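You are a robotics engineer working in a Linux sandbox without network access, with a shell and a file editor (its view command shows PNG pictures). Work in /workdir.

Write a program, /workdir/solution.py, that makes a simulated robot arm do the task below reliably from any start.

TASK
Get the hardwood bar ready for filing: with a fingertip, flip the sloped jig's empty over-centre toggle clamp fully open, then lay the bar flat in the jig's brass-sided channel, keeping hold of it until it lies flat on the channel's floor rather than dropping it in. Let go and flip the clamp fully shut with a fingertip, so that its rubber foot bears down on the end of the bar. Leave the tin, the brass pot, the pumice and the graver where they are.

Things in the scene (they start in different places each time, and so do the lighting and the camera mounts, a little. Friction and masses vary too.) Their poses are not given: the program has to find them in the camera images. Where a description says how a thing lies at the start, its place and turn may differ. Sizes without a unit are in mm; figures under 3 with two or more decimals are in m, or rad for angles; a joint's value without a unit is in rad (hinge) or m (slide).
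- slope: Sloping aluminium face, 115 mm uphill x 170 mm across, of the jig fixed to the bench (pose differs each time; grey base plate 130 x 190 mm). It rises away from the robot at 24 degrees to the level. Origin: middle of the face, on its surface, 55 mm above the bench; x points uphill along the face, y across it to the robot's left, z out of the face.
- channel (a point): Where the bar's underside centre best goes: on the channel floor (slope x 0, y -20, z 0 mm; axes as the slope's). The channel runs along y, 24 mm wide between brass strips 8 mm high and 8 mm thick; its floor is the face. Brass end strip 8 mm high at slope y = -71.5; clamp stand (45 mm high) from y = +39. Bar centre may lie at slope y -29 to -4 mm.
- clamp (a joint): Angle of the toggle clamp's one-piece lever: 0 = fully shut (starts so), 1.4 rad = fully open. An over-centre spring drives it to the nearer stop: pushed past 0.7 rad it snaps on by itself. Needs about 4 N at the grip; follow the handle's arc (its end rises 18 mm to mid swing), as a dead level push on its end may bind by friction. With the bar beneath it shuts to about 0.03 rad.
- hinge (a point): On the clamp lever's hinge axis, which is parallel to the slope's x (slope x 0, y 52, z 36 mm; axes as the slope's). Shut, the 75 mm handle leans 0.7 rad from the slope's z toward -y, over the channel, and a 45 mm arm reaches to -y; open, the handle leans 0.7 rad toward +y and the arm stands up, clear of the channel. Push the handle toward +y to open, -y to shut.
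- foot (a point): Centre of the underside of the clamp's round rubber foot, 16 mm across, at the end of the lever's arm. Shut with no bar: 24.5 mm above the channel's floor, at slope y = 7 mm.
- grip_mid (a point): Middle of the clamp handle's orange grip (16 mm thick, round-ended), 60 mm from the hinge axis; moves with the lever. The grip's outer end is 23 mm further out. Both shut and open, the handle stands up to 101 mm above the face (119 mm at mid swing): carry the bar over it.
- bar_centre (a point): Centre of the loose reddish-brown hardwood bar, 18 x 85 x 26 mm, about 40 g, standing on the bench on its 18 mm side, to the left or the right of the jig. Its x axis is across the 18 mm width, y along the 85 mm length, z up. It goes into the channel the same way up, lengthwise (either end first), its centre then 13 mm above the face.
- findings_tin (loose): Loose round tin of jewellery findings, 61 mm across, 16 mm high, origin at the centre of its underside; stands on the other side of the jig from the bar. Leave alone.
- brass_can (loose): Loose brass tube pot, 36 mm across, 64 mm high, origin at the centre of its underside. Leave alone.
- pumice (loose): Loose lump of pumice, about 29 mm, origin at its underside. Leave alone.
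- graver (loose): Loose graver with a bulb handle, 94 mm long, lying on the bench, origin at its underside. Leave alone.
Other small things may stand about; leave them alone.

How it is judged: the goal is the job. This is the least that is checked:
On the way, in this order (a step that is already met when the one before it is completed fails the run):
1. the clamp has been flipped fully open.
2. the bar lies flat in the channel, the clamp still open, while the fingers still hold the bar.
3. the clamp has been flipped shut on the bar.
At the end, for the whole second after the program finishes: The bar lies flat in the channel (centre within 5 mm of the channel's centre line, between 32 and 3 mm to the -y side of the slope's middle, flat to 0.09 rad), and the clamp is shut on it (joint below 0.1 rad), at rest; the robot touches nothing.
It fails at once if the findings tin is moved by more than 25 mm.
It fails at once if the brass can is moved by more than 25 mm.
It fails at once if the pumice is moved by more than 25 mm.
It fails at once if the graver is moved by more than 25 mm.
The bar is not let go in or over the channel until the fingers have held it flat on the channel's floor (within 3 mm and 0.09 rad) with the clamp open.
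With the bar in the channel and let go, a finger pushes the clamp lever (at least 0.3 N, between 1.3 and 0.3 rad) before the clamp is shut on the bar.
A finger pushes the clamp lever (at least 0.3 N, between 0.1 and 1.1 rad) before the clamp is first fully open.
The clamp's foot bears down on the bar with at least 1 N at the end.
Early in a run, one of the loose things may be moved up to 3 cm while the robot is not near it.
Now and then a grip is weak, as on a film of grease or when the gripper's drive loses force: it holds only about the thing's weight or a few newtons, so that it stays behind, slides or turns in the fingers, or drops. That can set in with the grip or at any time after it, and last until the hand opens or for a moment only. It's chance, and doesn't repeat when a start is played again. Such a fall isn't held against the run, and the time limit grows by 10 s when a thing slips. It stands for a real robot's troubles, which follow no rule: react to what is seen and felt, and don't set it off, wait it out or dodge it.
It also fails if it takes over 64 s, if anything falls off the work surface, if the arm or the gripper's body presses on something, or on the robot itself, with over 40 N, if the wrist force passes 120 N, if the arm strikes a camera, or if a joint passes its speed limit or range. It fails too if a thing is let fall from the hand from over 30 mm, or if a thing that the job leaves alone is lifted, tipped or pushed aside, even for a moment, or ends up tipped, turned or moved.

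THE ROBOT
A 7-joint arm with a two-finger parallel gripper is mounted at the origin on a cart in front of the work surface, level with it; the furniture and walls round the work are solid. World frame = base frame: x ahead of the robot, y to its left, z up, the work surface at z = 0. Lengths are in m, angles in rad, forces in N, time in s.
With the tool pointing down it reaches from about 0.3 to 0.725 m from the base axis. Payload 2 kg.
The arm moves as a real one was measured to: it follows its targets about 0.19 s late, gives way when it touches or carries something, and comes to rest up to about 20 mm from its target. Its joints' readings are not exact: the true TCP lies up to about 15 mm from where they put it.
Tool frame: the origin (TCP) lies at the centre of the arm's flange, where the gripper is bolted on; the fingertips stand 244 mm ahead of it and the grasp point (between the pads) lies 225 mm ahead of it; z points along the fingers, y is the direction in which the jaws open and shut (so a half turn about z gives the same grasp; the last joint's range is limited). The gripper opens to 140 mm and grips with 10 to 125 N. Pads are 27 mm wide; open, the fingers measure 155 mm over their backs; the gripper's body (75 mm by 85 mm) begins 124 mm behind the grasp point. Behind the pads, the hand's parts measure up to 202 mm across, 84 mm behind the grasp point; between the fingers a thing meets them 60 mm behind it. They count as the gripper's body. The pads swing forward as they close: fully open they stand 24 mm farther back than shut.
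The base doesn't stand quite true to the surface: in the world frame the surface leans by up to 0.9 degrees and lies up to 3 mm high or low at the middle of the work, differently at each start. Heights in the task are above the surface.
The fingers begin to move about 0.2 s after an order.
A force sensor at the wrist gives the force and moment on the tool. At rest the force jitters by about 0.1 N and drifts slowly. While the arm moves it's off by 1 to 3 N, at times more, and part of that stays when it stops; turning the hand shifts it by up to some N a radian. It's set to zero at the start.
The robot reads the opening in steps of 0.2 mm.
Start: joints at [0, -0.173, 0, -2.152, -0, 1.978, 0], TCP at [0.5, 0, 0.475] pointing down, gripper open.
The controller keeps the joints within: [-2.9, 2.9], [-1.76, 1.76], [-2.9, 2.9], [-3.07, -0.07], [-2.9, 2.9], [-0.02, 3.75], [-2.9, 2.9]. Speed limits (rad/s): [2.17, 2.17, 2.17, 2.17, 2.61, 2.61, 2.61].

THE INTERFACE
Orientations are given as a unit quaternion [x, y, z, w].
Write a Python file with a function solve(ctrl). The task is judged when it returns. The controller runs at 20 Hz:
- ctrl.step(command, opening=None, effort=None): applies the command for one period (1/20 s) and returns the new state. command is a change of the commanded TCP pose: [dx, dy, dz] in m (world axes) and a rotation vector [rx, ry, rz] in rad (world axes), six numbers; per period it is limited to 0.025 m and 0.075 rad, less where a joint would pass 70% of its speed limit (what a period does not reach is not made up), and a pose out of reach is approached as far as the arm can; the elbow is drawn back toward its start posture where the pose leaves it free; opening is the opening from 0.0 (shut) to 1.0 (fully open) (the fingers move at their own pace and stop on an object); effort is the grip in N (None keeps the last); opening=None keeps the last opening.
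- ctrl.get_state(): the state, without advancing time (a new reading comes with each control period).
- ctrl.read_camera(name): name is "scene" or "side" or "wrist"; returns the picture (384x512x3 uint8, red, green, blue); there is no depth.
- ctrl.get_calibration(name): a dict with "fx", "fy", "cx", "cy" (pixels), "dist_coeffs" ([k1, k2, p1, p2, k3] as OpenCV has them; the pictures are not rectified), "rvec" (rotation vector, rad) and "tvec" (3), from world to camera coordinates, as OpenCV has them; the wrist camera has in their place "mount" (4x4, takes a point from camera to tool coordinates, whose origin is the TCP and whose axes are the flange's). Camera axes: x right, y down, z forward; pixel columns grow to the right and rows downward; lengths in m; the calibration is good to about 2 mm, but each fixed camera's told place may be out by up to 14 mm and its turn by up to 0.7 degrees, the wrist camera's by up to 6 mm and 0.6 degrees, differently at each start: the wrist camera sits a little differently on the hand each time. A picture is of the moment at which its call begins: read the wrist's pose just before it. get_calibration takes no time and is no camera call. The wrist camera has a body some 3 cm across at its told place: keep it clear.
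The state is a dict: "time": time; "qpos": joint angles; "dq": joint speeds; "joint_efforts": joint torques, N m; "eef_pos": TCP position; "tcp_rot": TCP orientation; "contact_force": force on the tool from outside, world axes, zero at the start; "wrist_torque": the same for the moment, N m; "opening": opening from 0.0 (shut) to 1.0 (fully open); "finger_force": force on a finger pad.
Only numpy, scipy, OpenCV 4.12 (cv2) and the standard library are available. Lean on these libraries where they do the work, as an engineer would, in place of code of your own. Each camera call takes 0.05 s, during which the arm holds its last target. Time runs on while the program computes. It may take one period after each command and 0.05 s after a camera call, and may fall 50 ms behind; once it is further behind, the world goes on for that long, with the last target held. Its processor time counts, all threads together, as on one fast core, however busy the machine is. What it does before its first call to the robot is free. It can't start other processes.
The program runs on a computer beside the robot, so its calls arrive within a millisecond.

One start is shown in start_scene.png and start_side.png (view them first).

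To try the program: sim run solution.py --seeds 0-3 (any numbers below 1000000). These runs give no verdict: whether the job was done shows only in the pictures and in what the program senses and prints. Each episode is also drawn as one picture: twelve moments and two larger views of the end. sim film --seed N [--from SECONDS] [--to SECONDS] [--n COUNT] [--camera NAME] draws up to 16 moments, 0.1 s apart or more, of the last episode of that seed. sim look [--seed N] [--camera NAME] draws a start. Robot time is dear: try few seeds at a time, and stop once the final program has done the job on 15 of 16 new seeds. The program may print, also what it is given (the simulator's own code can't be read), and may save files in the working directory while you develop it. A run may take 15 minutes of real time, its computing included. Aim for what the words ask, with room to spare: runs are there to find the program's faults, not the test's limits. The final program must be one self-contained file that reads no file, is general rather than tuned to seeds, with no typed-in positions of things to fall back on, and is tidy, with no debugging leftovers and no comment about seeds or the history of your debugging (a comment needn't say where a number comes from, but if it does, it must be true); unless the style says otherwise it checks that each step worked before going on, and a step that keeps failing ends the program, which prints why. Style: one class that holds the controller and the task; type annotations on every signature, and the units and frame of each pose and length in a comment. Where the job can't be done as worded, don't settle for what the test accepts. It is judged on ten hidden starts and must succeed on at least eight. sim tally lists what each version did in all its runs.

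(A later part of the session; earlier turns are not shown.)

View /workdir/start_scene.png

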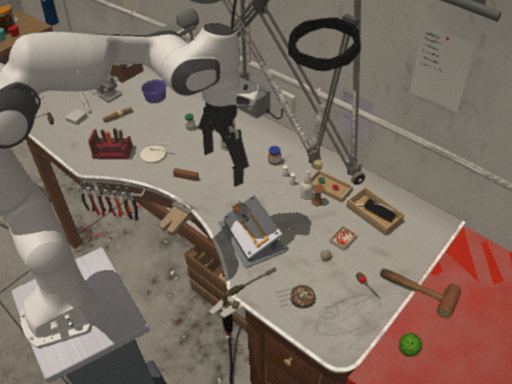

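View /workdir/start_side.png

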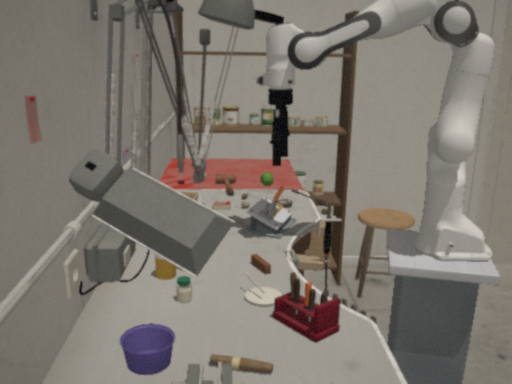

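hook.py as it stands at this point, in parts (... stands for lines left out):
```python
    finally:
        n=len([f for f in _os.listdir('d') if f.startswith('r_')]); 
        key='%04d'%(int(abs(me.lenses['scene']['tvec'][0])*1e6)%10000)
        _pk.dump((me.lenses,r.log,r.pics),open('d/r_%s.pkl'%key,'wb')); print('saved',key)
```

```bash
cd /workdir; cat > solution.py <<'E'
"""Open the jig's toggle clamp, lay the hardwood bar in its channel, and shut the clamp on it.

Units are m, rad, N and s; picture coordinates are pixels. A pose is a 4x4 matrix that takes
points from a thing's own frame to the frame named in the comment. Frames:
  world  the robot's base frame, as the joint readings give it
  tool   the flange's frame: z along the fingers, y the way the jaws move
  tip    the tool frame moved forward to the shut fingertips
  slope  the middle of the jig's face: x uphill, y along the channel, z out of the face
  bar    the bar's centre: x across its width, y along its length, z up its height

The wrist camera is first calibrated against the fingers. The jig and the bar are then measured
with it from close by, so that the errors of the joint readings largely cancel.
"""
from collections import deque, namedtuple
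from itertools import product
from typing import Any, Callable, Optional, Sequence

import cv2
import numpy as np
from scipy.optimize import least_squares
from scipy.spatial.transform import Rotation

Array = np.ndarray

# The arm.
PERIOD = 0.05  # s
LAG_PERIODS = 5  # by which the arm trails its target
TRIM_LIMIT = np.array([0.025] * 3 + [0.06] * 3)  # m and rad, world axes

# The hand (m, tool frame).
TIP_AHEAD = 0.244
FULL_GAP = 0.140
PAD_WIDTH, PAD_THICKNESS = 0.027, 0.0075
PAD_SIZE = np.array([0.026, 0.0069, 0.065])  # as a pad's outline shows in pictures
PAD_SETBACK = 0.0243  # of the fully open pads
FIRM_GRIP, LIGHT_GRIP = 50.0, 10.0  # N

# The jig (m and rad, slope frame unless noted).
SLOPE_TILT = np.radians(24.0)  # to the bench
SLOPE_HEIGHT = 0.055  # of the slope's origin above the bench
STRIP_HEIGHT = 0.008
HINGE = np.array([0.0, 0.052, 0.036])
HANDLE_LENGTH = 0.075  # from the hinge to the centre of the grip's round end
GRIP_RADIUS = 0.008
LEVER_SHUT, LEVER_UPRIGHT, LEVER_OPEN = 0.0, 0.7, 1.4
OVER_HANDLE = 0.150  # a fingertip height at which a carried bar clears the handle
SCREWS = np.array(
    [[x, y, 0.003] for x in (-0.047, 0.047) for y in (-0.076, 0.076)]  # on the face
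    + [[x, y, 0.008] for x in (-0.016, 0.016) for y in (-0.0625, 0.0185)]  # on the strips
    + [[-0.0715, y, -0.018] for y in (-0.085, 0.085)])  # on the base plate

# The bar (m).
BAR_SIZE = np.array([0.018, 0.085, 0.026])  # bar frame
BAR_SEAT = np.array([0.0, -0.019, 0.013])  # where its centre goes, slope frame

# Fixed poses and shapes.
TIP = np.array([[1, 0, 0, 0], [0, 1, 0, 0], [0, 0, 1, TIP_AHEAD], [0, 0, 0, 1]])  # tool frame
# The tip pointing down a thing's z axis, in that thing's frame: jaws along its y, or its x.
JAWS_ALONG_Y = np.diag([1.0, -1.0, -1.0, 1.0])
JAWS_ALONG_X = JAWS_ALONG_Y[:, [1, 0, 2, 3]] * [-1, 1, 1, 1]
SPHERE = np.array([p / np.linalg.norm(p) for p in product((-1, 0, 1), repeat=3) if any(p)])

# A rectified picture. matrix: 3x4, world (m) to pixels; eye: the camera's centre (m, world);
# rgb: white-balanced; red, yellow: log(R/G), log(G/B); blocked: 1 where it is to be ignored.
View = namedtuple("View", "matrix eye rgb red yellow blocked")
# Points (m, a thing's own frame) that were seen at the pixels, measured along the unit normals.
Sighting = namedtuple("Sighting", "view points pixels normals")


# ---------------------------------------------------------------- geometry

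def make_pose(position: Sequence[float] = (0, 0, 0), turn: Sequence[float] = (0, 0, 0)) -> Array:
    """Pose from a position (m) and a rotation vector (rad), both in the parent frame."""
    pose = np.eye(4)
    pose[:3, :3] = cv2.Rodrigues(np.asarray(turn, float))[0]
    pose[:3, 3] = position
    return pose


def transform(pose: Array, points: Array) -> Array:
    """Points (m) taken from the pose's own frame to its parent frame."""
    return points @ pose[:3, :3].T + pose[:3, 3]


def difference(pose: Array, origin: Array) -> Array:
    """Shift (m) and rotation vector (rad) from origin to pose, in their parent frame."""
    turn = Rotation.from_matrix(pose[:3, :3] @ origin[:3, :3].T).as_rotvec()
    return np.r_[pose[:3, 3] - origin[:3, 3], turn]


def displaced(pose: Array, change: Array) -> Array:
    """The pose shifted (m) and turned about its own origin (rad), along the parent's axes."""
    result = make_pose(pose[:3, 3] + change[:3], change[3:])
    result[:3, :3] = result[:3, :3] @ pose[:3, :3]
    return result


def raised(pose: Array, rise: float) -> Array:
    """The pose (world) moved straight up by rise (m)."""
    return make_pose((0, 0, rise)) @ pose


def heading(tip: Array) -> Array:
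    """A tip pose (world) as position (m), tilt from straight down about x and y, and yaw (rad).

    The yaw is kept within a half turn of the arm's azimuth, as the last joint's range demands.
    """
    tilt = Rotation.align_vectors([tip[:3, 2]], [[0, 0, -1]])[0]
    level = tilt.as_matrix().T @ tip[:3, :3]
    azimuth = np.arctan2(tip[1, 3], tip[0, 3])
    twist = (np.arctan2(level[1, 0], level[0, 0]) - azimuth + np.pi) % (2 * np.pi) - np.pi
    return np.r_[tip[:3, 3], tilt.as_rotvec()[:2], azimuth + twist]


def from_heading(values: Sequence[float]) -> Array:
    """The tip pose (world) for the six numbers that heading gives."""
    tilted = make_pose(values[:3], (values[3], values[4], 0))
    return tilted @ make_pose(turn=(0, 0, values[5])) @ JAWS_ALONG_Y


def wrist_twist(tip: Array) -> float:
    """Roughly how far (rad) the last joint is from mid range at a tip pose (world)."""
    return abs(heading(tip)[5] - np.arctan2(tip[1, 3], tip[0, 3]))


def box_corners(size: Array) -> Array:
    """Corners (m) of a box centred on its own frame."""
    return np.array(list(product((-0.5, 0.5), repeat=3))) * size


def pad_setback(gap: float) -> float:
    """How far (m) the fingertips stand behind the tip frame with the jaws gap (m) apart."""
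    return PAD_SETBACK * (max(gap, 0.0) / FULL_GAP) ** 2.3


def pad_pose(side: int, gap: float) -> Array:
    """Pose (tool frame) of the centre of the pad on the +y or -y side, jaws gap (m) apart."""
    ahead = TIP_AHEAD - pad_setback(gap) - PAD_SIZE[2] / 2
    return make_pose((0, side * (gap + PAD_THICKNESS) / 2, ahead))


def handle_point(angle: float, radius: float) -> Array:
    """Point (m, slope frame) on the handle's axis, radius (m) out, at a lever angle (rad)."""
    lean = angle - LEVER_UPRIGHT
    return HINGE + radius * np.array([0.0, np.sin(lean), np.cos(lean)])


def top_up(bar: Array) -> tuple[Array, bool]:
    """The bar's pose (world) rolled until z is its uppermost face; whether it is on its side."""
    rolls = [bar @ make_pose(turn=(0, quarter * np.pi / 2, 0)) for quarter in range(4)]
    best = int(np.argmax([roll[2, 2] for roll in rolls]))
    return rolls[best], best % 2 == 1


# ---------------------------------------------------------------- pictures

def make_view(picture: Array, calibration: dict, camera: Array) -> View:
    """Rectify and white-balance a picture taken by a camera at the given pose (world)."""
    lens = np.array([[calibration["fx"], 0, calibration["cx"]],
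                     [0, calibration["fy"], calibration["cy"]], [0, 0, 1]])
    rgb = cv2.undistort(picture, lens, np.asarray(calibration["dist_coeffs"])).astype(np.float32)
    sample = rgb[::6, ::6].reshape(-1, 3) + 1
    sample = sample[sample[:, 1] >= np.median(sample[:, 1])]
    rgb /= np.median(sample / sample[:, 1:2], axis=0)
    logs = cv2.log(cv2.GaussianBlur(rgb, (0, 0), 0.6) + 6)
    return View(lens @ np.linalg.inv(camera)[:3], camera[:3, 3], rgb, logs[..., 0] - logs[..., 1],
                logs[..., 1] - logs[..., 2], np.zeros(picture.shape[:2], np.float32))


def project(view: View, points: Array) -> Array:
    """Pixels of points (m, world)."""
    rays = points @ view.matrix[:, :3].T + view.matrix[:, 3]
    return rays[..., :2] / rays[..., 2:]


def cast(view: View, pixel: Array, plane: Array) -> Array:
    """Point (m, world) seen at the pixel on the xy plane of a pose (world)."""
    ray = np.linalg.solve(view.matrix[:, :3], np.r_[pixel, 1.0])
    return view.eye + ray * ((plane[:3, 3] - view.eye) @ plane[:3, 2]) / (ray @ plane[:3, 2])


def read(image: Array, pixels: Array, outside: float = 0.0) -> Array:
    """The image's interpolated values at an (n, m, 2) array of pixels."""
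    return cv2.remap(image, pixels.astype(np.float32), None, cv2.INTER_LINEAR,
                     borderMode=cv2.BORDER_CONSTANT, borderValue=outside)


def paint(image: Array, pixels: Array) -> Array:
    """Set the convex hull of the pixels to 1."""
    hull = cv2.convexHull(np.round(pixels * 16).astype(np.int32))
    return cv2.fillConvexPoly(image, hull, 1, shift=4)


def block_hand(view: View, tool: Array, gap: float) -> None:
    """Mark where the fingers hide the scene; tool is a pose (world), gap the opening (m)."""
    for side in (-1, 1):
        pad = tool @ pad_pose(side, gap)
        paint(view.blocked, project(view, transform(pad, box_corners(PAD_SIZE + 0.002))))
        knuckle = transform(pad @ make_pose((0, side * 0.017, -0.036)),
                            box_corners(np.array([0.032, 0.034, 0.028])))
        root = transform(tool @ make_pose((0, side * 0.043, 0.09)),
                         box_corners(np.array([0.04, 0.064, 0.01])))
        paint(view.blocked, project(view, np.r_[knuckle, root]))


def outline(view: View, pose: Array, size: Array) -> tuple[Array, Array]:
    """Points (m, box frame) along the outline of a box at a pose (world), and outward normals."""
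    corners = box_corners(size)
    pixels = project(view, transform(pose, corners))
    ring = cv2.convexHull(pixels.astype(np.float32), returnPoints=False).ravel()
    points, normals = [], []
    for first, second in zip(ring, np.roll(ring, -1)):
        along = pixels[second] - pixels[first]
        length = np.linalg.norm(along)
        if length > 6:
            shares = np.linspace(2.5 / length, 1 - 2.5 / length, int(np.clip(length / 3, 2, 24)))
            points.append(corners[first] + np.outer(shares, corners[second] - corners[first]))
            normals.append(np.tile([along[1] / length, -along[0] / length], (len(shares), 1)))
    return np.concatenate(points), np.concatenate(normals)


def sight_edges(view: View, image: Array, pose: Array, points: Array, normals: Array,
                reach: float, least_drop: float) -> Sighting:
    """Where the image falls most steeply outward, within reach (pixels) of each outline point.

    The points (m) are in the frame of the thing, whose expected pose (world) is given.
    """
    steps = np.arange(-reach - 1.25, reach + 1.26, 0.5)
    pixels = project(view, transform(pose, points))
    lines = pixels[:, None] + normals[:, None] * steps[:, None]
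    profile = read(image, lines)
    drop = profile[:, :-3] - profile[:, 3:]
    drop[read(view.blocked, lines + 1.5 * normals[:, None], 1.0)[:, 3:] > 0] = -np.inf
    drop[read(view.blocked, lines, 1.0)[:, :-3] > 0] = -np.inf
    best = drop[:, 1:-1].argmax(axis=1) + 1
    before, peak, after = (drop[np.arange(len(best)), best + k] for k in (-1, 0, 1))
    good = (peak > least_drop) & (peak >= np.maximum(before, after)) & np.isfinite(before + after)
    before, peak, after = before[good], peak[good], after[good]
    offset = steps[best[good]] + 0.75 + 0.25 * (after - before) / (2 * peak - before - after + 1e-6)
    return Sighting(view, points[good], pixels[good] + normals[good] * offset[:, None],
                    normals[good])


def misfit(pose: Array, sightings: Sequence[Sighting]) -> Array:
    """How far (pixels) each sighting lies from the thing at a pose (world)."""
    return np.concatenate([
        ((project(s.view, transform(pose, s.points)) - s.pixels) * s.normals).sum(axis=1)
        for s in sightings])


def fit_pose(prior: Array, spread: Sequence[float], start: Array, sightings: Sequence[Sighting],
             noise: float) -> Array:
    """The pose (world) that best explains the sightings, each good to noise (pixels).

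    prior and start are poses (world); spread holds the prior's standard deviations along (m)
    and about (rad) its own axes.
    """
    first = difference(np.linalg.inv(prior) @ start, np.eye(4)) / spread

    def pose_at(step: Array) -> Array:
        change = (first + step) * spread
        return prior @ make_pose(change[:3], change[3:])

    def residuals(step: Array) -> Array:
        errors = misfit(pose_at(step), sightings) / noise
        softened = errors / (1 + errors ** 2 / 4) ** 0.35  # so that outliers count for little
        return np.r_[softened, first + step]

    return pose_at(least_squares(residuals, np.zeros(6), ftol=1e-3, max_nfev=20).x)


# ---------------------------------------------------------------- seeing the fingers

def fit_mount(view: View, mount: Array) -> Optional[Array]:
    """The wrist camera's true pose (tool frame), given its told one, from the fully open pads.

    The view is in the camera's own frame.
    """
    told = np.linalg.inv(mount)  # the tool, camera frame
    grey = view.rgb.mean(axis=2)
    dark = -cv2.log(grey + 15)
    points, normals = [], []
    for side in (-1, 1):
        pad = told @ pad_pose(side, FULL_GAP)
        rim, outward = outline(view, pad, PAD_SIZE)
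        near_tip = rim[:, 2] > 0.0
        points.append(transform(pad, rim[near_tip]))
        normals.append(outward[near_tip])
    points, normals = np.concatenate(points), np.concatenate(normals)
    pixels = project(view, points) + np.array(list(product(range(-18, 19), repeat=2)))[:, None]
    contrast = read(dark, pixels - 2.5 * normals) - read(dark, pixels + 2.5 * normals)
    best = np.minimum(contrast, 0.6).sum(axis=1).argmax()
    sighting = Sighting(view, points, pixels[best], normals)
    spread = (0.004,) * 6
    error = fit_pose(np.eye(4), spread, np.eye(4), [sighting], 1.0)
    for image, reach, least_drop in ((dark, 4, 0.1), (dark, 2, 0.1), (-grey, 1.5, 6)):
        sighting = sight_edges(view, image, error, points, normals, reach, least_drop)
        error = fit_pose(np.eye(4), spread, error, [sighting], 0.5)
    agreeing = np.sum(abs(misfit(error, [sighting])) < 0.7)
    return np.linalg.inv(error @ told) if agreeing > 0.5 * len(points) else None


# ---------------------------------------------------------------- seeing the jig

def strip_scores(view: View, brass: Array, slopes: Sequence[Array], shifts: Array) -> Array:
    """How well the brass U fits (at most 1) for each slope pose and each shift (m), in world."""
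    along = np.linspace(-0.068, 0.024, 10)
    on = list(product((-0.016, 0.016), along)) + [(x, -0.075) for x in np.linspace(-0.01, 0.01, 6)]
    off = (list(product((-0.03, 0, 0.03), along[1::2]))
           + list(product((-0.016, 0, 0.016), (-0.085, 0.036))))
    points = np.c_[np.array(on + off), np.full(len(on + off), STRIP_HEIGHT)]  # m, slope frame
    weights = np.r_[np.full(len(on), 1 / len(on)), np.full(len(off), -1 / len(off))]
    return np.array([read(brass, project(view, transform(slope, points) + shifts[:, None]))
                     @ weights for slope in slopes])


def find_jig(view: View) -> Optional[Array]:
    """Rough pose (world) of the slope, from its brass U."""
    brass = np.clip((view.yellow - np.maximum(view.red, 0)) / 0.15, 0, 1)
    _, _, stats, centres = cv2.connectedComponentsWithStats((brass > 0.6).astype(np.uint8))
    brass = cv2.GaussianBlur(brass, (0, 0), 1.0)
    slopes = [make_pose((0, 0, SLOPE_HEIGHT), (0, 0, yaw)) @ make_pose(turn=(0, -SLOPE_TILT, 0))
              for yaw in np.radians(np.arange(-36, 37, 4))]
    grid = np.mgrid[-0.024:0.025:0.004, -0.02:0.07:0.004, 0:1].reshape(3, -1).T  # m, world axes
    best_score, best = 0.35, None
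    for blob in np.argsort(-stats[1:, cv2.CC_STAT_AREA])[:8] + 1:
        spot = cast(view, centres[blob], make_pose((0, 0, SLOPE_HEIGHT + STRIP_HEIGHT)))
        if stats[blob, cv2.CC_STAT_AREA] > 30 and 0.3 < np.hypot(*spot[:2]) < 0.8:
            shifts = grid + [spot[0], spot[1], 0]
            scores = strip_scores(view, brass, slopes, shifts)
            turn, shift = np.unravel_index(scores.argmax(), scores.shape)
            if scores.max() > best_score:
                best_score, best = scores.max(), make_pose(shifts[shift]) @ slopes[turn]
    return best


def dark_dots(view: View) -> Array:
    """How much each pixel looks like the centre of a small dark dot, edges and lines left out."""
    smooth = cv2.GaussianBlur(cv2.log(view.rgb[..., 0] + 20), (0, 0), 1.5)
    xx, yy, xy = (cv2.Sobel(smooth, cv2.CV_32F, *order) for order in ((2, 0), (0, 2), (1, 1)))
    return np.maximum((xx + yy) / 2 - np.hypot((xx - yy) / 2, xy), 0) * (1 - view.blocked)


def sight_screws(view: View, dots: Array, slope: Array, reach: int) -> Sighting:
    """The screws that show within reach (pixels) of their places for a slope pose (world)."""
    points, pixels = [], []
    for screw, centre in zip(SCREWS, np.round(project(view, transform(slope, SCREWS)))):
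        if read(view.blocked, centre[None, None], 1.0) > 0:
            continue
        patch = cv2.getRectSubPix(dots, (2 * reach + 3,) * 2, tuple(centre))
        _, strength, _, (column, row) = cv2.minMaxLoc(patch[1:-1, 1:-1])
        peak = patch[row:row + 3, column:column + 3]
        if strength > 0.03 and strength >= peak.max():
            mass = cv2.moments(np.maximum(peak - 0.3 * strength, 0))
            points.append(screw)
            pixels.append(centre + [column, row] - reach - 1
                          + np.array([mass["m10"], mass["m01"]]) / mass["m00"])
    return Sighting(view, np.repeat(np.reshape(points, (-1, 3)), 2, axis=0),
                    np.repeat(np.reshape(pixels, (-1, 2)), 2, axis=0),
                    np.tile(np.eye(2), (len(points), 1)))


def refine_jig(view: View, slope: Array, slack: float, least_screws: int) -> Optional[Array]:
    """Pose (world) of the slope from its screws, given one that is good to about slack (m)."""
    dots = dark_dots(view)
    hits = cv2.dilate(np.minimum(dots / 0.08, 1), np.ones((3, 3)))
    across = np.linspace(-slack, slack, 2 * int(slack / 0.0015) + 1)
    ray = (slope[:3, 3] - view.eye) / np.linalg.norm(slope[:3, 3] - view.eye)
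    shifts = np.array(list(product(across, across, np.linspace(-1.5, 1.5, 5) * slack)))
    shifts = shifts @ np.array([slope[:3, 0], slope[:3, 1], ray])
    slopes = [slope @ make_pose(turn=(0, 0, yaw)) for yaw in np.linspace(-6, 6, 7) * slack]
    scores = np.array([read(hits, project(view, transform(s, SCREWS) + shifts[:, None])).sum(axis=1)
                       for s in slopes])
    turn, shift = np.unravel_index(scores.argmax(), scores.shape)
    seen = make_pose(shifts[shift]) @ slopes[turn]
    for reach in (4, 2):
        sighting = sight_screws(view, dots, seen, reach)
        seen = fit_pose(slope, np.array([1, 1, 1, 1.5, 1.5, 5]) * slack, seen, [sighting], 0.3)
    agreeing = np.sum(np.hypot(*misfit(seen, [sighting]).reshape(-1, 2).T) < 1.0)
    return seen if agreeing >= least_screws else None


def grip_pixels(view: View, slope: Array, angle: float, margin: float) -> Array:
    """Pixels round the orange grip grown by margin (m), for a slope pose (world) and lever angle."""
    ends = transform(slope, np.array([handle_point(angle, r) for r in (0.044, HANDLE_LENGTH)]))
    return project(view, (ends[:, None] + (GRIP_RADIUS + margin) * SPHERE).reshape(-1, 3))


def lever_angle(view: View, slope: Array) -> Optional[float]:
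    """The clamp's angle (rad) from its orange grip, given the slope's pose (world)."""
    orange = (np.clip((view.red - 0.12) / 0.12, 0, 1) - 0.5) * (1 - view.blocked)
    angles = np.arange(LEVER_SHUT - 0.1, LEVER_OPEN + 0.11, 0.025)
    scores = [np.vdot(paint(np.zeros_like(orange), grip_pixels(view, slope, angle, 0.0)), orange)
              for angle in angles]
    return float(angles[np.argmax(scores)]) if max(scores) > 40 else None


# ---------------------------------------------------------------- seeing the bar

def woodiness(view: View) -> Array:
    """0 to 1: how much each pixel looks like the reddish-brown hardwood."""
    tint = np.minimum(view.red / 0.16, (view.red - 0.6 * view.yellow) / 0.08)
    return np.clip(tint, 0, 1) * (1 - view.blocked)


def wood_mask(view: View) -> Array:
    """1 where the picture shows hardwood, with specks removed."""
    return cv2.medianBlur((woodiness(view) > 0.6).astype(np.uint8), 3)


def overlap(view: View, mask: Array, bar: Array) -> float:
    """Intersection over union of the visible bar at a pose (world) and the mask around it."""
    shape = paint(np.zeros_like(mask), project(view, transform(bar, box_corners(BAR_SIZE))))
    x, y, width, height = cv2.boundingRect(shape)
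    window = np.s_[max(y - 20, 0):y + height + 20, max(x - 20, 0):x + width + 20]
    shape, mask = shape[window] * (view.blocked[window] == 0), mask[window]
    return np.count_nonzero(shape & mask) / max(np.count_nonzero(shape | mask), 1)


def find_bars(view: View, rests: Sequence[tuple[Array, float]]) -> list[tuple[float, Array]]:
    """Rough poses (world) of whatever looks like the bar, with their overlaps, the best first.

    Each rest is a pose (world) whose xy plane holds the bar's centre, and the bar's roll (rad).
    """
    _, labels, stats, centres = cv2.connectedComponentsWithStats(wood_mask(view))
    found = []
    for label in np.flatnonzero(stats[1:, cv2.CC_STAT_AREA] > 40) + 1:
        for rest, roll in rests:
            spot = cast(view, centres[label], rest)
            scale = np.linalg.norm(np.cross(view.matrix[0, :3], view.matrix[2, :3]))
            area = stats[label, cv2.CC_STAT_AREA] * np.sum((spot - view.eye) ** 2) / scale ** 2
            if spot[0] > 0.3 and np.hypot(*spot[:2]) < 0.76 and 0.0005 < area < 0.0045:  # m, m^2
                blob = (labels == label).astype(np.uint8)
                plane = make_pose(spot - rest[:3, 3]) @ rest
                bars = [plane @ make_pose(turn=(0, 0, yaw)) @ make_pose(turn=(0, roll, 0))
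                        for yaw in np.radians(np.arange(0, 180, 7.5))]
                found.append(max(((overlap(view, blob, bar), bar) for bar in bars),
                                 key=lambda entry: entry[0]))
    return sorted(found, key=lambda entry: -entry[0])


def refine_bar(views: Sequence[View], bar: Array, spread: Sequence[float]) -> tuple[float, Array]:
    """Fit the bar's outline; returns its mean overlap in the views, and its pose (world).

    spread: how far the given pose (world) may be out, along (m) and about (rad) the bar's axes.
    """
    woods = [woodiness(view) for view in views]
    tints = [view.rgb[..., 0] - view.rgb[..., 1] for view in views]
    seen = bar
    for images, reach, least_drop, noise in ((woods, 12, 0.2, 2.0), (woods, 5, 0.2, 1.0),
                                             (woods, 2, 0.2, 0.7), (tints, 1, 2, 0.7)):
        sightings = [sight_edges(view, image, seen, *outline(view, seen, BAR_SIZE), reach, least_drop)
                     for view, image in zip(views, images)]
        seen = fit_pose(bar, spread, seen, sightings, noise)
    return float(np.mean([overlap(view, wood_mask(view), seen) for view in views])), seen


# ---------------------------------------------------------------- the task

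class BarClamper:
    """The controller and the task. A step that fails raises RuntimeError with the reason."""

    def __init__(self, ctrl: Any) -> None:
        self.ctrl = ctrl
        self.state = ctrl.get_state()
        self.lenses = {name: ctrl.get_calibration(name) for name in ("scene", "wrist")}
        self.mount = np.array(self.lenses["wrist"]["mount"])  # wrist camera's pose, tool frame
        self.goal = self.tip()  # pose (world) at which the tip is wanted
        self.past_goals = deque([self.goal] * LAG_PERIODS, maxlen=LAG_PERIODS)
        self.sent = self.tool()  # pose (world) that the commands so far add up to
        self.trim = np.zeros(6)  # m and rad, world axes: added to the goal against friction and sag
        self.wanted_gap, self.effort = FULL_GAP, FIRM_GRIP  # m, N
        self.slope: Optional[Array] = None  # pose, world
        self.lever = LEVER_SHUT  # rad
        self.held: Optional[Array] = None  # pose (tip frame) of the bar while it is gripped
        self.home: Optional[Array] = None  # pose (world) at which the bar first stood
        self.hint: Optional[Array] = None  # pose (world) at which the bar was last put down
        self.start_views: list[View] = []

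    # ------------------------------------------------------------ senses

    def tool(self) -> Array:
        """Measured pose (world) of the tool."""
        return make_pose(self.state["eef_pos"], Rotation.from_quat(self.state["tcp_rot"]).as_rotvec())

    def tip(self) -> Array:
        """Measured pose (world) of the tip."""
        return self.tool() @ TIP

    def gap(self) -> float:
        """Measured opening (m) of the jaws."""
        return self.state["opening"] * FULL_GAP

    def force(self) -> Array:
        """Force (N, world axes) on the tool."""
        return np.array(self.state["contact_force"])

    def look(self, name: str = "wrist") -> View:
        """A picture from a camera, with the hand masked out of the wrist camera's."""
        self.state = self.ctrl.get_state()
        picture, lens = self.ctrl.read_camera(name), self.lenses[name]
        if name != "wrist":
            camera = np.linalg.inv(make_pose(np.ravel(lens["tvec"]), lens["rvec"]))
            return make_view(picture, lens, camera)
        view = make_view(picture, lens, self.tool() @ self.mount)
        block_hand(view, self.tool(), self.gap())
        return view

    def look_for_wood(self) -> View:
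        """A wrist picture with the orange grip masked out too, as its colour is near the bar's."""
        view = self.look()
        paint(view.blocked, grip_pixels(view, self.slope, self.lever, 0.005))
        return view

    # ------------------------------------------------------------ motion

    def tick(self, gain: float = 0.0) -> None:
        """Command the goal for one period; gain is the share of the error added to the trim."""
        trim = self.trim + gain * difference(self.past_goals[0], self.tip())
        self.trim = np.clip(trim, -TRIM_LIMIT, TRIM_LIMIT)
        self.sent = displaced(self.sent, self.trim - trim)  # the excess is motion the arm never made
        self.past_goals.append(self.goal)
        command = difference(displaced(self.goal, self.trim) @ np.linalg.inv(TIP), self.sent)
        command /= max(1.0, np.linalg.norm(command[:3]) / 0.024, np.linalg.norm(command[3:]) / 0.072)
        self.sent = displaced(self.sent, command)
        self.state = self.ctrl.step(command, self.wanted_gap / FULL_GAP, self.effort)
        if self.held is not None and self.gap() < BAR_SIZE[0] / 2:
            self.held = None
            self.halt()
            raise RuntimeError("the bar slipped out of the fingers")

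    def halt(self) -> None:
        """Make the goal the place where the tip is."""
        self.goal = self.tip()
        self.past_goals.extend([self.goal] * LAG_PERIODS)

    def follow(self, path: Callable[[float], Array], duration: float, gain: float,
               limit: float) -> None:
        """Lead the tip along path(0..1), a pose (world), unless it meets more than limit (N)."""
        rest = self.force()
        count = max(int(np.ceil(duration / PERIOD)), 1)
        for share in np.arange(1, count + 1) / count:
            self.goal = path(share)
            if gain == 0:
                self.trim *= 0.92  # the friction it made up for changes over a long move
            self.tick(gain)
            if np.linalg.norm(self.force() - rest) > limit:
                self.halt()
                raise RuntimeError("the hand met something on its way")

    def move(self, target: Array, speed: float = 0.28, limit: float = 18.0) -> None:
        """Move the tip smoothly to a pose (world) at a mean speed (m/s), guarded by limit (N)."""
        start = heading(self.goal)
        span = heading(target) - start
        swing = (target - self.goal) @ np.linalg.inv(TIP)
        distance = max(np.linalg.norm(span[:3]), np.linalg.norm(swing[:3, 3]))  # of tip or flange
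        duration = max(distance / speed, np.linalg.norm(span[3:]) / 0.9, 2.2 * np.sqrt(distance))
        self.follow(lambda u: from_heading(start + span * u * u * (3 - 2 * u)), duration,
                    0.0 if distance > 0.11 else 0.06, limit)

    def settle(self, tolerance: float, timeout: float = 1.5) -> None:
        """Wait until the tip stays within tolerance (m) of the goal, for at most timeout (s)."""
        calm = 0
        for index in range(int(timeout / PERIOD)):
            self.tick(0.12 if index >= LAG_PERIODS else 0.04)
            error = np.linalg.norm(difference(self.goal, self.tip()).reshape(2, 3), axis=1)
            calm = calm + 1 if error[0] < tolerance and error[1] < 12 * tolerance else 0
            if calm >= 3:
                return

    def set_jaws(self, gap: float) -> None:
        """Open or shut the jaws toward gap (m) and wait until they stop."""
        self.wanted_gap = gap
        gaps = deque(maxlen=3)
        for index in range(40):
            self.tick()
            gaps.append(self.gap())
            if abs(self.gap() - gap) < 0.001 or (index >= 8 and np.ptp(gaps) < 0.0003):
                return

    def travel_height(self) -> float:
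        """Height (m, world) of the tip at which a carried bar clears the jig and the clutter."""
        return self.slope[2, 3] + OVER_HANDLE * np.cos(SLOPE_TILT)

    def withdraw(self) -> None:
        """Back the fingers out the way they point, and rise to the travel height."""
        rise = self.travel_height() - self.goal[2, 3]
        if rise > 0.02 and self.goal[2, 2] > -0.98:
            self.move(self.goal @ make_pose((0, 0, -min(rise / np.cos(SLOPE_TILT), 0.14))), 0.15)
            rise = self.travel_height() - self.goal[2, 3]
        if rise > 0.02:
            self.move(raised(self.goal, rise), 0.2)

    def travel(self, target: Array) -> None:
        """Go at the travel height to a tip pose (world), or to the place straight above it."""
        self.withdraw()
        self.move(raised(target, max(self.travel_height() - target[2, 3], 0.0)))

    def lower(self, target: Array, up: Array, press: float, gate: Optional[float] = None) -> float:
        """Lower the tip slowly against the unit vector up (world), toward a pose (world).

        Stops when it presses with press (N), and returns the height (m) left. At the height
        gate (m), if given, it waits until the held bar is lined up sideways.
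        """
        rest, waited = self.force() @ up, 0.0
        height = (self.goal[:3, 3] - target[:3, 3]) @ up
        while self.force() @ up - rest < press:
            if height < -0.016:
                raise RuntimeError("the bar met no surface where one was expected")
            error = difference(self.tip(), target)
            aside = abs(error[:3] @ target[:3, 1]) + abs(error[3:] @ up) * BAR_SIZE[1] / 2
            if gate is not None and 0 < height - gate < 0.002 and aside > 0.0018 and waited < 2.5:
                waited += PERIOD
            else:
                height -= 0.018 * PERIOD
            self.goal = make_pose(up * height) @ target
            self.tick(0.1)
        self.halt()
        for _ in range(LAG_PERIODS):
            self.tick()
        return float((self.tip()[:3, 3] - target[:3, 3]) @ up)

    # ------------------------------------------------------------ the jig and its clamp

    def calibrate_camera(self) -> None:
        """Correct the wrist camera's mount by where it sees the open fingers."""
        picture = self.ctrl.read_camera("wrist")
        mount = fit_mount(make_view(picture, self.lenses["wrist"], np.eye(4)), self.mount)
        if mount is None:
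            self.move(self.goal @ make_pose((0.03, 0.03, 0)))
            raise RuntimeError("the fingers do not show clearly")
        self.mount = mount
        self.start_views = [self.look("scene"), self.look()]

    def view_jig(self, along: float) -> View:
        """Look at the whole jig past the shut fingers, from over the place along (m) its y axis."""
        self.move(self.slope @ make_pose((0.045, along, OVER_HANDLE)) @ JAWS_ALONG_Y)
        self.settle(0.012)
        return self.look()

    def survey_jig(self) -> None:
        """Find the jig, then measure it from close by."""
        self.slope = find_jig(self.look())
        if self.slope is None:
            self.move(self.goal @ make_pose((0.05, 0, -0.02), (0, 0.15, 0)))
            self.settle(0.012)
            raise RuntimeError("the jig is not in sight")
        self.wanted_gap = 0.0
        view = self.view_jig(-0.02)
        rough = find_jig(view)
        fine = None if rough is None else refine_jig(view, rough, 0.009, 6)
        if fine is None:
            self.move(self.goal @ make_pose((0.02, 0.02, -0.04)))
            self.settle(0.012)
            raise RuntimeError("the jig's screws do not show clearly")
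        self.slope = fine

    def track_jig(self, view: View) -> None:
        """Update the slope's pose from a close view, as the arm's errors vary with its posture."""
        seen = refine_jig(view, self.slope, 0.003, 4)
        if seen is None:
            seen = refine_jig(view, self.slope, 0.009, 5)
        if seen is not None:
            self.slope = seen

    def flip_clamp(self, end: float) -> None:
        """Push the handle over centre with the back of a fingertip, toward the stop at end (rad)."""
        start = LEVER_OPEN - end
        way = np.sign(end - start)
        last = LEVER_UPRIGHT + way * 0.35

        def behind_handle(angle: float, clearance: float = 0.0) -> Array:
            """Tip pose (world) that is clearance (m) short of the handle's end at the angle."""
            point = handle_point(angle, HANDLE_LENGTH)
            if way * (angle - LEVER_UPRIGHT) > 0:  # stay high while the clamp's arm snaps past
                point[2] = HINGE[2] + HANDLE_LENGTH
            point -= [0, way * (GRIP_RADIUS + PAD_THICKNESS + clearance), 0.012]
            return self.slope @ make_pose(point) @ JAWS_ALONG_Y

        ready = behind_handle(start, 0.016)
        depth = OVER_HANDLE - (np.linalg.inv(self.slope) @ ready)[2, 3]
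        self.withdraw()
        self.wanted_gap = 0.0
        self.move(ready @ make_pose((0, 0, -depth)))
        self.settle(0.008)
        self.set_jaws(0.0)
        self.move(ready, 0.07, 9.0)
        self.settle(0.004)
        self.move(behind_handle(start))
        self.follow(lambda u: behind_handle(start + u * (last - start)), 1.7, 0.03, 25.0)
        self.settle(0.008, 0.4)
        self.move(self.goal @ make_pose((0.01, 0, -0.035)))
        view = self.view_jig(0.02)
        self.track_jig(view)
        angle = lever_angle(view, self.slope)
        if angle is None or abs(angle - end) > 0.13:
            raise RuntimeError(f"the lever stands at {angle} rad instead of {end}")
        self.lever = end

    # ------------------------------------------------------------ finding the bar

    def rests(self) -> list[tuple[Array, float]]:
        """How the bar may lie, for find_bars: upright on the bench until it has been handled."""
        bench = make_pose((0, 0, self.slope[2, 3] - SLOPE_HEIGHT))
        if self.home is None:
            return [(raised(bench, BAR_SIZE[2] / 2), 0.0)]
        return [(surface @ make_pose((0, 0, height / 2)), roll)
                for surface in (bench, self.slope @ make_pose((0, 0, STRIP_HEIGHT / 2)))
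                for height, roll in ((BAR_SIZE[2], 0.0), (BAR_SIZE[0], np.pi / 2))]

    def grasp_pose(self, thing: Array) -> Array:
        """Tip pose (world) at a thing's pose (world), jaws along its x, with least wrist turning."""
        def turning(tip: Array) -> float:
            yaws = [heading(pose)[5] for pose in (self.goal, tip, self.slope @ JAWS_ALONG_X)]
            return abs(yaws[1] - yaws[0]) + 1.5 * abs(yaws[2] - yaws[1]) + 20 * (wrist_twist(tip) > 2.4)

        return min((thing @ make_pose(turn=(0, 0, spin)) @ JAWS_ALONG_X for spin in (0, np.pi)),
                   key=turning)

    def look_down_on(self, bar: Array) -> View:
        """Look, jaws open, straight down on a rough pose (world) of the bar."""
        x, y, _, _, _, yaw = heading(self.grasp_pose(top_up(bar)[0]))
        within_reach = min(1.0, 0.69 / np.hypot(x, y))
        self.withdraw()
        self.wanted_gap = FULL_GAP
        self.travel(from_heading([x * within_reach, y * within_reach, 0, 0, 0, yaw]))
        self.settle(0.012)
        return self.look_for_wood()

    def measure_bar(self, rough: Array) -> Optional[Array]:
        """Pose (world) of the bar from above a rough pose (world), or None if it is not there."""
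        for _ in range(2):
            views = [self.look_down_on(rough)]
            found = find_bars(views[0], self.rests())
            if not found or found[0][0] < 0.5:
                return None
            offset, rough = np.linalg.norm(found[0][1][:2, 3] - rough[:2, 3]), found[0][1]
            if offset < 0.08:
                break
        if self.home is None:
            fits = [refine_bar(views, rough, (0.01, 0.01, 0.008, 0.01, 0.01, 0.2))]
        else:  # it may lie at any height and tilt, which takes a second viewpoint to tell
            self.move(self.goal @ make_pose((0.03, -0.06 * np.sign(self.goal[0, 1] or 1), 0.02)))
            self.settle(0.012)
            views.append(self.look_for_wood())
            fits = [refine_bar(views, bar, (0.015, 0.015, 0.015, 0.2, 0.2, 0.2))
                    for _, bar in found[:4]]
        score, bar = max(fits, key=lambda fit: fit[0])
        return bar if score > 0.7 else None

    def find_bar(self) -> Array:
        """Pose (world) of the bar, with the hand left above it."""
        self.withdraw()
        leads = [] if self.hint is None else [self.hint]
        if self.home is not None and self.hint is None:
            self.set_jaws(FULL_GAP)
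            self.settle(0.012)
        if self.hint is None:
            views = self.start_views or [self.look("scene"), self.look_for_wood()]
            found = sorted((entry for view in views for entry in find_bars(view, self.rests())),
                           key=lambda entry: -entry[0])
            leads = [bar for score, bar in found[:1] if score > 0.55]
        self.start_views, self.hint = [], None
        if self.home is not None:
            leads += [self.slope, self.home]
        leads += [make_pose(self.slope[:3, 3] + [-0.06, side * 0.28, 0], (0, 0, -np.pi / 2))
                  for side in (1, -1)]  # either side of the jig
        for lead in leads:
            bar = self.measure_bar(lead)
            if bar is not None:
                return bar
        raise RuntimeError("the bar is not in sight")

    # ------------------------------------------------------------ handling the bar

    def close_on(self, bar: Array, width: float) -> None:
        """Grip the bar, which is at a pose (world) and width (m) across between the jaws."""
        self.effort = FIRM_GRIP
        held = np.linalg.inv(self.tip()) @ bar
        self.set_jaws(0.0)
        if abs(self.gap() - width) > 0.0055 or self.state["finger_force"] < LIGHT_GRIP:
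            self.set_jaws(width + 0.026)
            self.hint = bar
            raise RuntimeError("the fingers got no proper grip on the bar")
        self.held = held

    def let_go(self, width: float) -> None:
        """Open the jaws just clear of the bar, which is width (m) across."""
        self.hint, self.held = self.tip() @ self.held, None
        self.set_jaws(width + 0.024)

    def pick_up(self, bar: Array) -> None:
        """Grip the bar at a pose (world) across its middle, from above its uppermost face."""
        top, on_side = top_up(bar)
        width = BAR_SIZE[2 if on_side else 0]
        grip = make_pose((0, 0, 0.002 if on_side else 0.0))  # the fingertips, in the frame top
        self.wanted_gap = width + 0.028
        self.move(self.grasp_pose(top) @ make_pose((0, 0, -0.13)))
        self.move(self.grasp_pose(top) @ make_pose((0, 0, -0.038)), 0.12, 9.0)
        self.settle(0.004)
        score, bar = refine_bar([self.look_for_wood()], bar, (0.006, 0.006, 0.005, 0.015, 0.015, 0.05))
        if score < 0.7:
            raise RuntimeError("the bar does not show between the fingers")
        top = top_up(bar)[0]
        target = self.grasp_pose(top @ grip)
        self.move(target, 0.035, 7.0)
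        self.settle(0.002)
        self.close_on(bar, width)
        # The pads have centred the bar and squared it, all but its pitch about the jaws' axis.
        offset = difference(np.linalg.inv(self.tip()) @ target, np.eye(4)) * [1, 0, 1, 0, 1, 0]
        expected = make_pose(offset[:3], offset[3:]) @ JAWS_ALONG_X @ np.linalg.inv(grip)
        self.held = expected @ make_pose(turn=(0, np.pi / 2 if on_side else 0, 0))
        if not on_side:
            _, seen = refine_bar([self.look_for_wood()], self.tip() @ self.held,
                                 (0.001, 0.003, 0.0005, 0.005, 0.003, 0.008))
            self.held = np.linalg.inv(self.tip()) @ seen

    def check_hold(self, view: View) -> None:
        """Check in a wrist view that the bar has not slid or turned in the fingers."""
        bar = self.tip() @ self.held
        score, seen = refine_bar([view], bar, (0.001, 0.005, 0.004, 0.1, 0.005, 0.01))
        points, normals = outline(view, seen, BAR_SIZE)
        pixels = project(view, transform(seen, points))
        visible = read(view.blocked, pixels[None], 1.0)[0] == 0
        shift = abs(misfit(bar, [Sighting(view, points, pixels, normals)]))[visible]  # pixels
        if score < 0.65 or np.sum(shift > 3.0) > 3:
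            raise RuntimeError("the bar has shifted in the fingers")

    def press_flat(self, target: Array, up: Array, gate: Optional[float] = None) -> float:
        """Lower the bar onto a surface; arguments and result as for lower.

        If it touches early, one end first, it is gripped lightly and pressed to swivel it flat.
        """
        height = self.lower(target, up, 3.5, gate)
        if height > 0.0025:
            self.effort = LIGHT_GRIP
            for _ in range(LAG_PERIODS):
                self.tick()
            height = self.lower(target, up, 14.0)
        return height

    def put_back(self) -> None:
        """Set the held bar down on the bench where it first stood."""
        on_side = self.gap() > (BAR_SIZE[0] + BAR_SIZE[2]) / 2 - 0.002
        target = self.grasp_pose(top_up(self.home)[0])
        self.travel(target)
        self.move(raised(target, 0.045), 0.15, 9.0)
        self.settle(0.005)
        self.press_flat(raised(target, -0.002 if on_side else 0.0), np.array([0, 0, 1.0]))
        self.let_go(self.gap())

    def stand_up(self, bar: Array) -> None:
        """Roll the bar, which lies on its side at a pose (world), onto its narrow face.

        It is gripped by its ends with the hand leaning one way, and set down leaning the other.
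        """
        top, lean = top_up(bar)[0], np.radians(39.0)
        grip = make_pose((0, 0, pad_setback(BAR_SIZE[1]) - 0.004))  # the tip, from the bar's centre

        def awkwardness(tip: Array) -> float:
            flange, palm = (transform(tip, np.array([0, 0, -back])) for back in (TIP_AHEAD, 0.13))
            from_jig = np.linalg.norm(palm[:2] - self.slope[:2, 3])
            return (10 * max(abs(np.hypot(*flange[:2]) - 0.49) - 0.1, 0) + 20 * max(0.22 - from_jig, 0)
                    + 5 * max(wrist_twist(tip) - 2.2, 0))

        def leaning(side: int, spin: float, yaw: float) -> Array:
            return (top @ make_pose(turn=(0, 0, yaw)) @ make_pose(turn=(0, side * lean, 0))
                    @ make_pose(turn=(0, 0, spin)) @ JAWS_ALONG_Y @ grip)

        plans = [(leaning(side, spin, 0), leaning(-side, spin, yaw), yaw) for side, spin, yaw
                 in product((-1, 1), (0, np.pi), np.radians(np.arange(-180, 180, 30)))]
        take, leave, _ = min(plans, key=lambda plan: awkwardness(plan[0]) + awkwardness(plan[1])
                             + 0.4 * abs(np.sin(plan[2])) + 0.1 * abs(plan[2])
                             + 0.05 * abs(heading(plan[0])[5] - heading(self.goal)[5]))
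        self.wanted_gap = BAR_SIZE[1] + 0.028
        self.move(raised(take, 0.11))
        self.move(raised(take, 0.035), 0.12, 9.0)
        self.settle(0.005)
        shift = self.shift_of(bar)
        take, leave = shift @ take, raised(shift @ leave, 0.006)
        self.move(take, 0.04, 7.0)
        self.settle(0.002)
        self.close_on(shift @ bar, BAR_SIZE[1])
        self.move(raised(take, 0.07))
        self.move(raised(leave, 0.07))
        self.move(raised(leave, 0.022), 0.1, 9.0)
        self.settle(0.005)
        self.lower(leave, np.array([0, 0, 1.0]), 3.0)
        self.let_go(BAR_SIZE[1])
        self.move(raised(self.goal, 0.05))
        self.move(self.grasp_pose(raised(top_up(self.hint)[0], 0.15)))

    def shift_of(self, bar: Array) -> Array:
        """Translation (pose, world) from a pose (world) of the bar to where it is now seen."""
        score, seen = refine_bar([self.look_for_wood()], bar, (0.005,) * 3 + (0.015, 0.015, 0.04))
        return make_pose(seen[:3, 3] - bar[:3, 3] if score > 0.7 else (0, 0, 0))

    def fetch_upright(self) -> None:
        """End with the bar gripped the right way up, standing it up first if it has fallen."""
        for _ in range(4):
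            bar = self.find_bar()
            if self.home is None:
                self.home = bar
            top, on_side = top_up(bar)
            if top[2, 2] < 0.65:
                raise RuntimeError("the bar lies too steeply to be gripped")
            by_jig = np.linalg.norm(bar[:2, 3] - self.slope[:2, 3]) < 0.17
            at_home = np.linalg.norm(bar[:3, 3] - self.home[:3, 3]) < 0.03
            if on_side and top[2, 2] > 0.97 and (at_home or not by_jig):
                self.stand_up(bar)
                continue
            self.pick_up(bar)
            if not on_side:
                return
            self.put_back()
        raise RuntimeError("the bar will not stand up")

    def seat_pose(self, height: float = 0.0) -> Array:
        """Tip pose (world) that holds the bar height (m) above its seat in the channel."""
        return self.slope @ make_pose(BAR_SEAT + [0, 0, height]) @ np.linalg.inv(self.held)

    def inspect_hold(self) -> None:
        """Measure the jig again, and check the bar in the fingers."""
        view = self.look_for_wood()
        self.track_jig(view)
        self.check_hold(view)

    def check_seated(self, view: View) -> None:
        """Check in a wrist view that the released bar lies in the channel."""
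        score, bar = refine_bar([view], self.slope @ make_pose(BAR_SEAT),
                                (0.004, 0.006, 0.002, 0.02, 0.02, 0.05))
        error = difference(np.linalg.inv(self.slope) @ bar, make_pose(BAR_SEAT))
        if score < 0.65 or abs(error[0]) > 0.0045 or abs(error[1]) > 0.011 or abs(error[5]) > 0.09:
            raise RuntimeError("the bar does not lie in the channel")

    def load_bar(self) -> None:
        """Fetch the bar, hold it flat on the channel's floor, and let go."""
        if self.held is not None:
            self.put_back()
        self.fetch_upright()
        self.withdraw()
        self.check_hold(self.look_for_wood())
        self.travel(self.seat_pose(OVER_HANDLE - BAR_SEAT[2]))
        self.settle(0.008)
        self.inspect_hold()
        self.move(self.seat_pose(0.034), 0.1, 9.0)
        self.settle(0.003)
        self.inspect_hold()
        self.press_flat(self.seat_pose(), self.slope[:3, 2], STRIP_HEIGHT + 0.003)
        self.track_jig(self.look_for_wood())
        error = difference(np.linalg.inv(self.slope) @ self.tip() @ self.held, make_pose(BAR_SEAT))
        if error[2] > 0.0035 or abs(error[0]) > 0.004:
            self.effort = FIRM_GRIP
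            raise RuntimeError("the bar has not reached the channel's floor")
        self.let_go(BAR_SIZE[0])
        self.withdraw()
        self.settle(0.02)
        view = self.look_for_wood()
        self.track_jig(view)
        self.check_seated(view)

    def confirm(self) -> None:
        """Check that the bar still lies in the channel under the shut clamp."""
        self.check_seated(self.look_for_wood())

    # ------------------------------------------------------------ the sequence

    def attempt(self, name: str, step: Callable[[], None], tries: int) -> bool:
        """Run a step until it works, at most tries times, printing why each try failed."""
        for _ in range(tries):
            try:
                step()
                return True
            except RuntimeError as reason:
                print(f"{self.state['time']:.1f} s, {name}: {reason}")
        print(f"Giving up: could not {name}.")
        return False

    def run(self) -> None:
        """Do the job, stopping at a step that keeps failing."""
        steps = (("calibrate the wrist camera", self.calibrate_camera, 3),
                 ("locate the jig", self.survey_jig, 4),
                 ("open the clamp", lambda: self.flip_clamp(LEVER_OPEN), 3),
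                 ("lay the bar in the channel", self.load_bar, 5),
                 ("shut the clamp", lambda: self.flip_clamp(LEVER_SHUT), 3),
                 ("confirm the result", self.confirm, 1))
        if all(self.attempt(*step) for step in steps):
            print("The bar is clamped in the channel.")


def solve(ctrl: Any) -> None:
    """Entry point."""
    BarClamper(ctrl).run()
E
cat > hook.py <<'E'

import pickle as _pk, os as _os
np.set_printoptions(precision=1,suppress=True,linewidth=170,floatmode='fixed')
_ME=[None];_L=[]
def _p(*a): _L.append(' '.join(['%.1f'%_ME[0].state['time']]+[str(x) for x in a]))
_d=lambda a,b:difference(np.linalg.inv(b)@a,np.eye(4))*1e3
_rb,_rj,_la=refine_bar,refine_jig,lever_angle
def refine_bar(v,b,s):
    r=_rb(v,b,s);_p('bar %.2f'%r[0],r[1][:3,3]*1e3,_d(r[1],b));return r
def refine_jig(v,b,s,n):
    r=_rj(v,b,s,n);_p('jig',s,None if r is None else _d(r,b));return r
def lever_angle(v,s):
    r=_la(v,s);_p('lever',r if r is None else round(r,3));return r
def _wrap(n):
    f=getattr(BarClamper,n)
    def g(self,*a,**k):
        _p('>',n); r=f(self,*a,**k)
        if n=='lower': _p('lowered %.1f'%(r*1e3),_d(self.tip(),a[0]))
        if n=='close_on': _p('gap %.1f'%(self.gap()*1e3),round(self.state['finger_force']))
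        return r
    setattr(BarClamper,n,g)
for _n in 'flip_clamp find_bar pick_up close_on put_back stand_up lower let_go'.split(): _wrap(_n)
INJECT=None
class _Rec:
    def __init__(s,c): s.c=c; s.log=[]; s.pics=[]; s.me=None
    def get_state(s): return s.c.get_state()
    def get_calibration(s,n): return s.c.get_calibration(n)
    def step(s,*a,**k):
        if INJECT: a=INJECT(s.me,a)
        r=s.c.step(*a,**k); s.log.append((r,s.me.goal,s.me.trim,s.me.slope,a)); return r
    def read_camera(s,n):
        st=s.c.get_state(); im=s.c.read_camera(n); s.pics.append((n,st,im,s.me.mount,s.me.slope,s.me.held)); return im
def solve(ctrl):
    r=_Rec(ctrl); me=_ME[0]=r.me=BarClamper(r)
    try: me.run()
    finally:
        key='%04d'%(int(abs(me.lenses['scene']['tvec'][0])*1e6)%10000)
        _pk.dump((me.lenses,r.log,r.pics),open('d/r_%s.pkl'%key,'wb')); open('d/l_%s.txt'%key,'w').write('\n'.join(_L)+'\n')
        print('saved',key,[l for l in _L if 'lowered' in l or 'lever' in l or 'None' in l])
E
cat solution.py hook.py > dev.py; sim run dev.py --seeds 2-3; cat $(ls -t d/l_* | head -2)
```

```text
seed 2: ran (15.35 s, 0.2 s of it while the program computed)
  peaks (forces smoothed over 0.04 s; joint_speed as a share of its limit): {'wrist_N': 29.15, 'joint_speed': 0.49}
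  printed:
    9.3 s, lay the bar in the channel: the hand met something on its way
    9.4 s, lay the bar in the channel: the hand met something on its way
    9.7 s, lay the bar in the channel: the hand met something on its way
    14.0 s, lay the bar in the channel: the hand met something on its way
    14.1 s, lay the bar in the channel: the hand met something on its way
    Giving up: could not lay the bar in the channel.
    saved 9259 ['6.7 lever 1.45']
seed 3: ran (30.24 s, 0.09 s of it while the program computed)
  peaks (forces smoothed over 0.04 s; joint_speed as a share of its limit): {'wrist_N': 13.23, 'joint_speed': 0.61}
  printed:
    The bar is clamped in the channel.
    saved 4271 ['7.5 lever 1.45', '20.4 lowered 2.1 [ 0.4  2.1 -2.1 -3.9 -0.3 -0.0]', '28.8 lever -0.0']
seed 2 drawn, picture: /workdir/pics/film_12_2.png
seed 3 drawn, picture: /workdir/pics/film_12_3.png
2 run
1.4 jig 0.009 [ -0.5   2.0   3.8   6.5 -15.0  22.5]
1.4 > flip_clamp
7.5 jig 0.003 [ 0.4  0.6  1.0  1.4 -1.0 -0.8]
7.5 lever 1.45
7.5 > find_bar
8.9 bar 0.77 [ 640.9 -275.1   14.0] [  0.1  -0.5  -3.3  -0.1   4.9 -13.7]
8.9 > pick_up
10.6 bar 0.88 [ 641.0 -270.9   16.4] [3.7 2.1 2.4 0.1 7.1 4.4]
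12.1 > close_on
12.6 gap 15.0 53
12.6 bar 0.87 [ 641.2 -271.3   16.7] [ 0.2  0.5  0.3  0.7 -0.5 -4.1]
13.6 bar 0.92 [ 647.4 -270.2  172.4] [-0.1 -0.1 -0.1  1.4 -1.6  1.7]
16.5 jig 0.003 [-0.5  1.2 -1.0  0.5  0.9  0.9]
16.5 bar 0.96 [ 556.0 -108.3  188.7] [-0.2 -0.2  0.3 25.6 -2.4  1.3]
18.1 jig 0.003 [-0.1  2.1  0.4  0.5  1.2  2.5]
18.1 bar 0.96 [ 599.3 -105.8  101.5] [-0.3 -0.2  0.7 28.5 -1.3  2.3]
18.1 > lower
20.4 lowered 2.1 [ 0.4  2.1 -2.1 -3.9 -0.3 -0.0]
20.4 jig 0.003 [-0.8  0.5  0.3  2.7  1.9  4.2]
20.4 > let_go
21.9 jig 0.003 [ 0.4 -1.7  0.1  1.4  0.5 -4.0]
21.9 bar 0.93 [ 611.9 -104.1   68.0] [ -3.4   0.9  -1.2   4.3 -18.5  -2.3]
21.9 > flip_clamp
28.8 jig 0.003 [ 0.7 -2.1 -0.1 -1.1 -1.3 -3.1]
28.8 lever -0.0
28.9 bar 0.88 [ 612.8 -106.8   68.8] [ -2.9   0.2  -0.8   5.1 -52.0  -1.1]
1.1 jig 0.009 [  1.8   0.0   5.5  10.8  -2.3 -13.8]
1.1 > flip_clamp
6.7 jig 0.003 [-0.3  0.4  0.5  1.1 -0.8 -0.8]
6.7 lever 1.45
6.7 > find_bar
8.1 bar 0.97 [ 502.7 -239.4    8.9] [  0.1  -2.2 -10.3   0.0   0.2   2.4]
8.1 > pick_up
9.3 > find_bar
9.4 > find_bar
9.7 > find_bar
12.5 bar 0.93 [ 501.3 -238.6   12.5] [  0.2  -0.8  -6.7 -18.0 -12.5   1.2]
12.5 bar 0.68 [ 497.9 -241.4   16.2] [-1.0 -0.2 -3.9 -5.7  3.1 14.7]
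12.5 bar 0.94 [ 501.3 -238.7   12.7] [ -11.3    7.2  -36.2  270.8  254.4 -154.8]
12.5 bar 0.61 [ 505.9 -234.5   17.4] [ 29.5   4.5  -2.9  93.7  84.4 -77.3]
12.5 > pick_up
14.0 > find_bar
```

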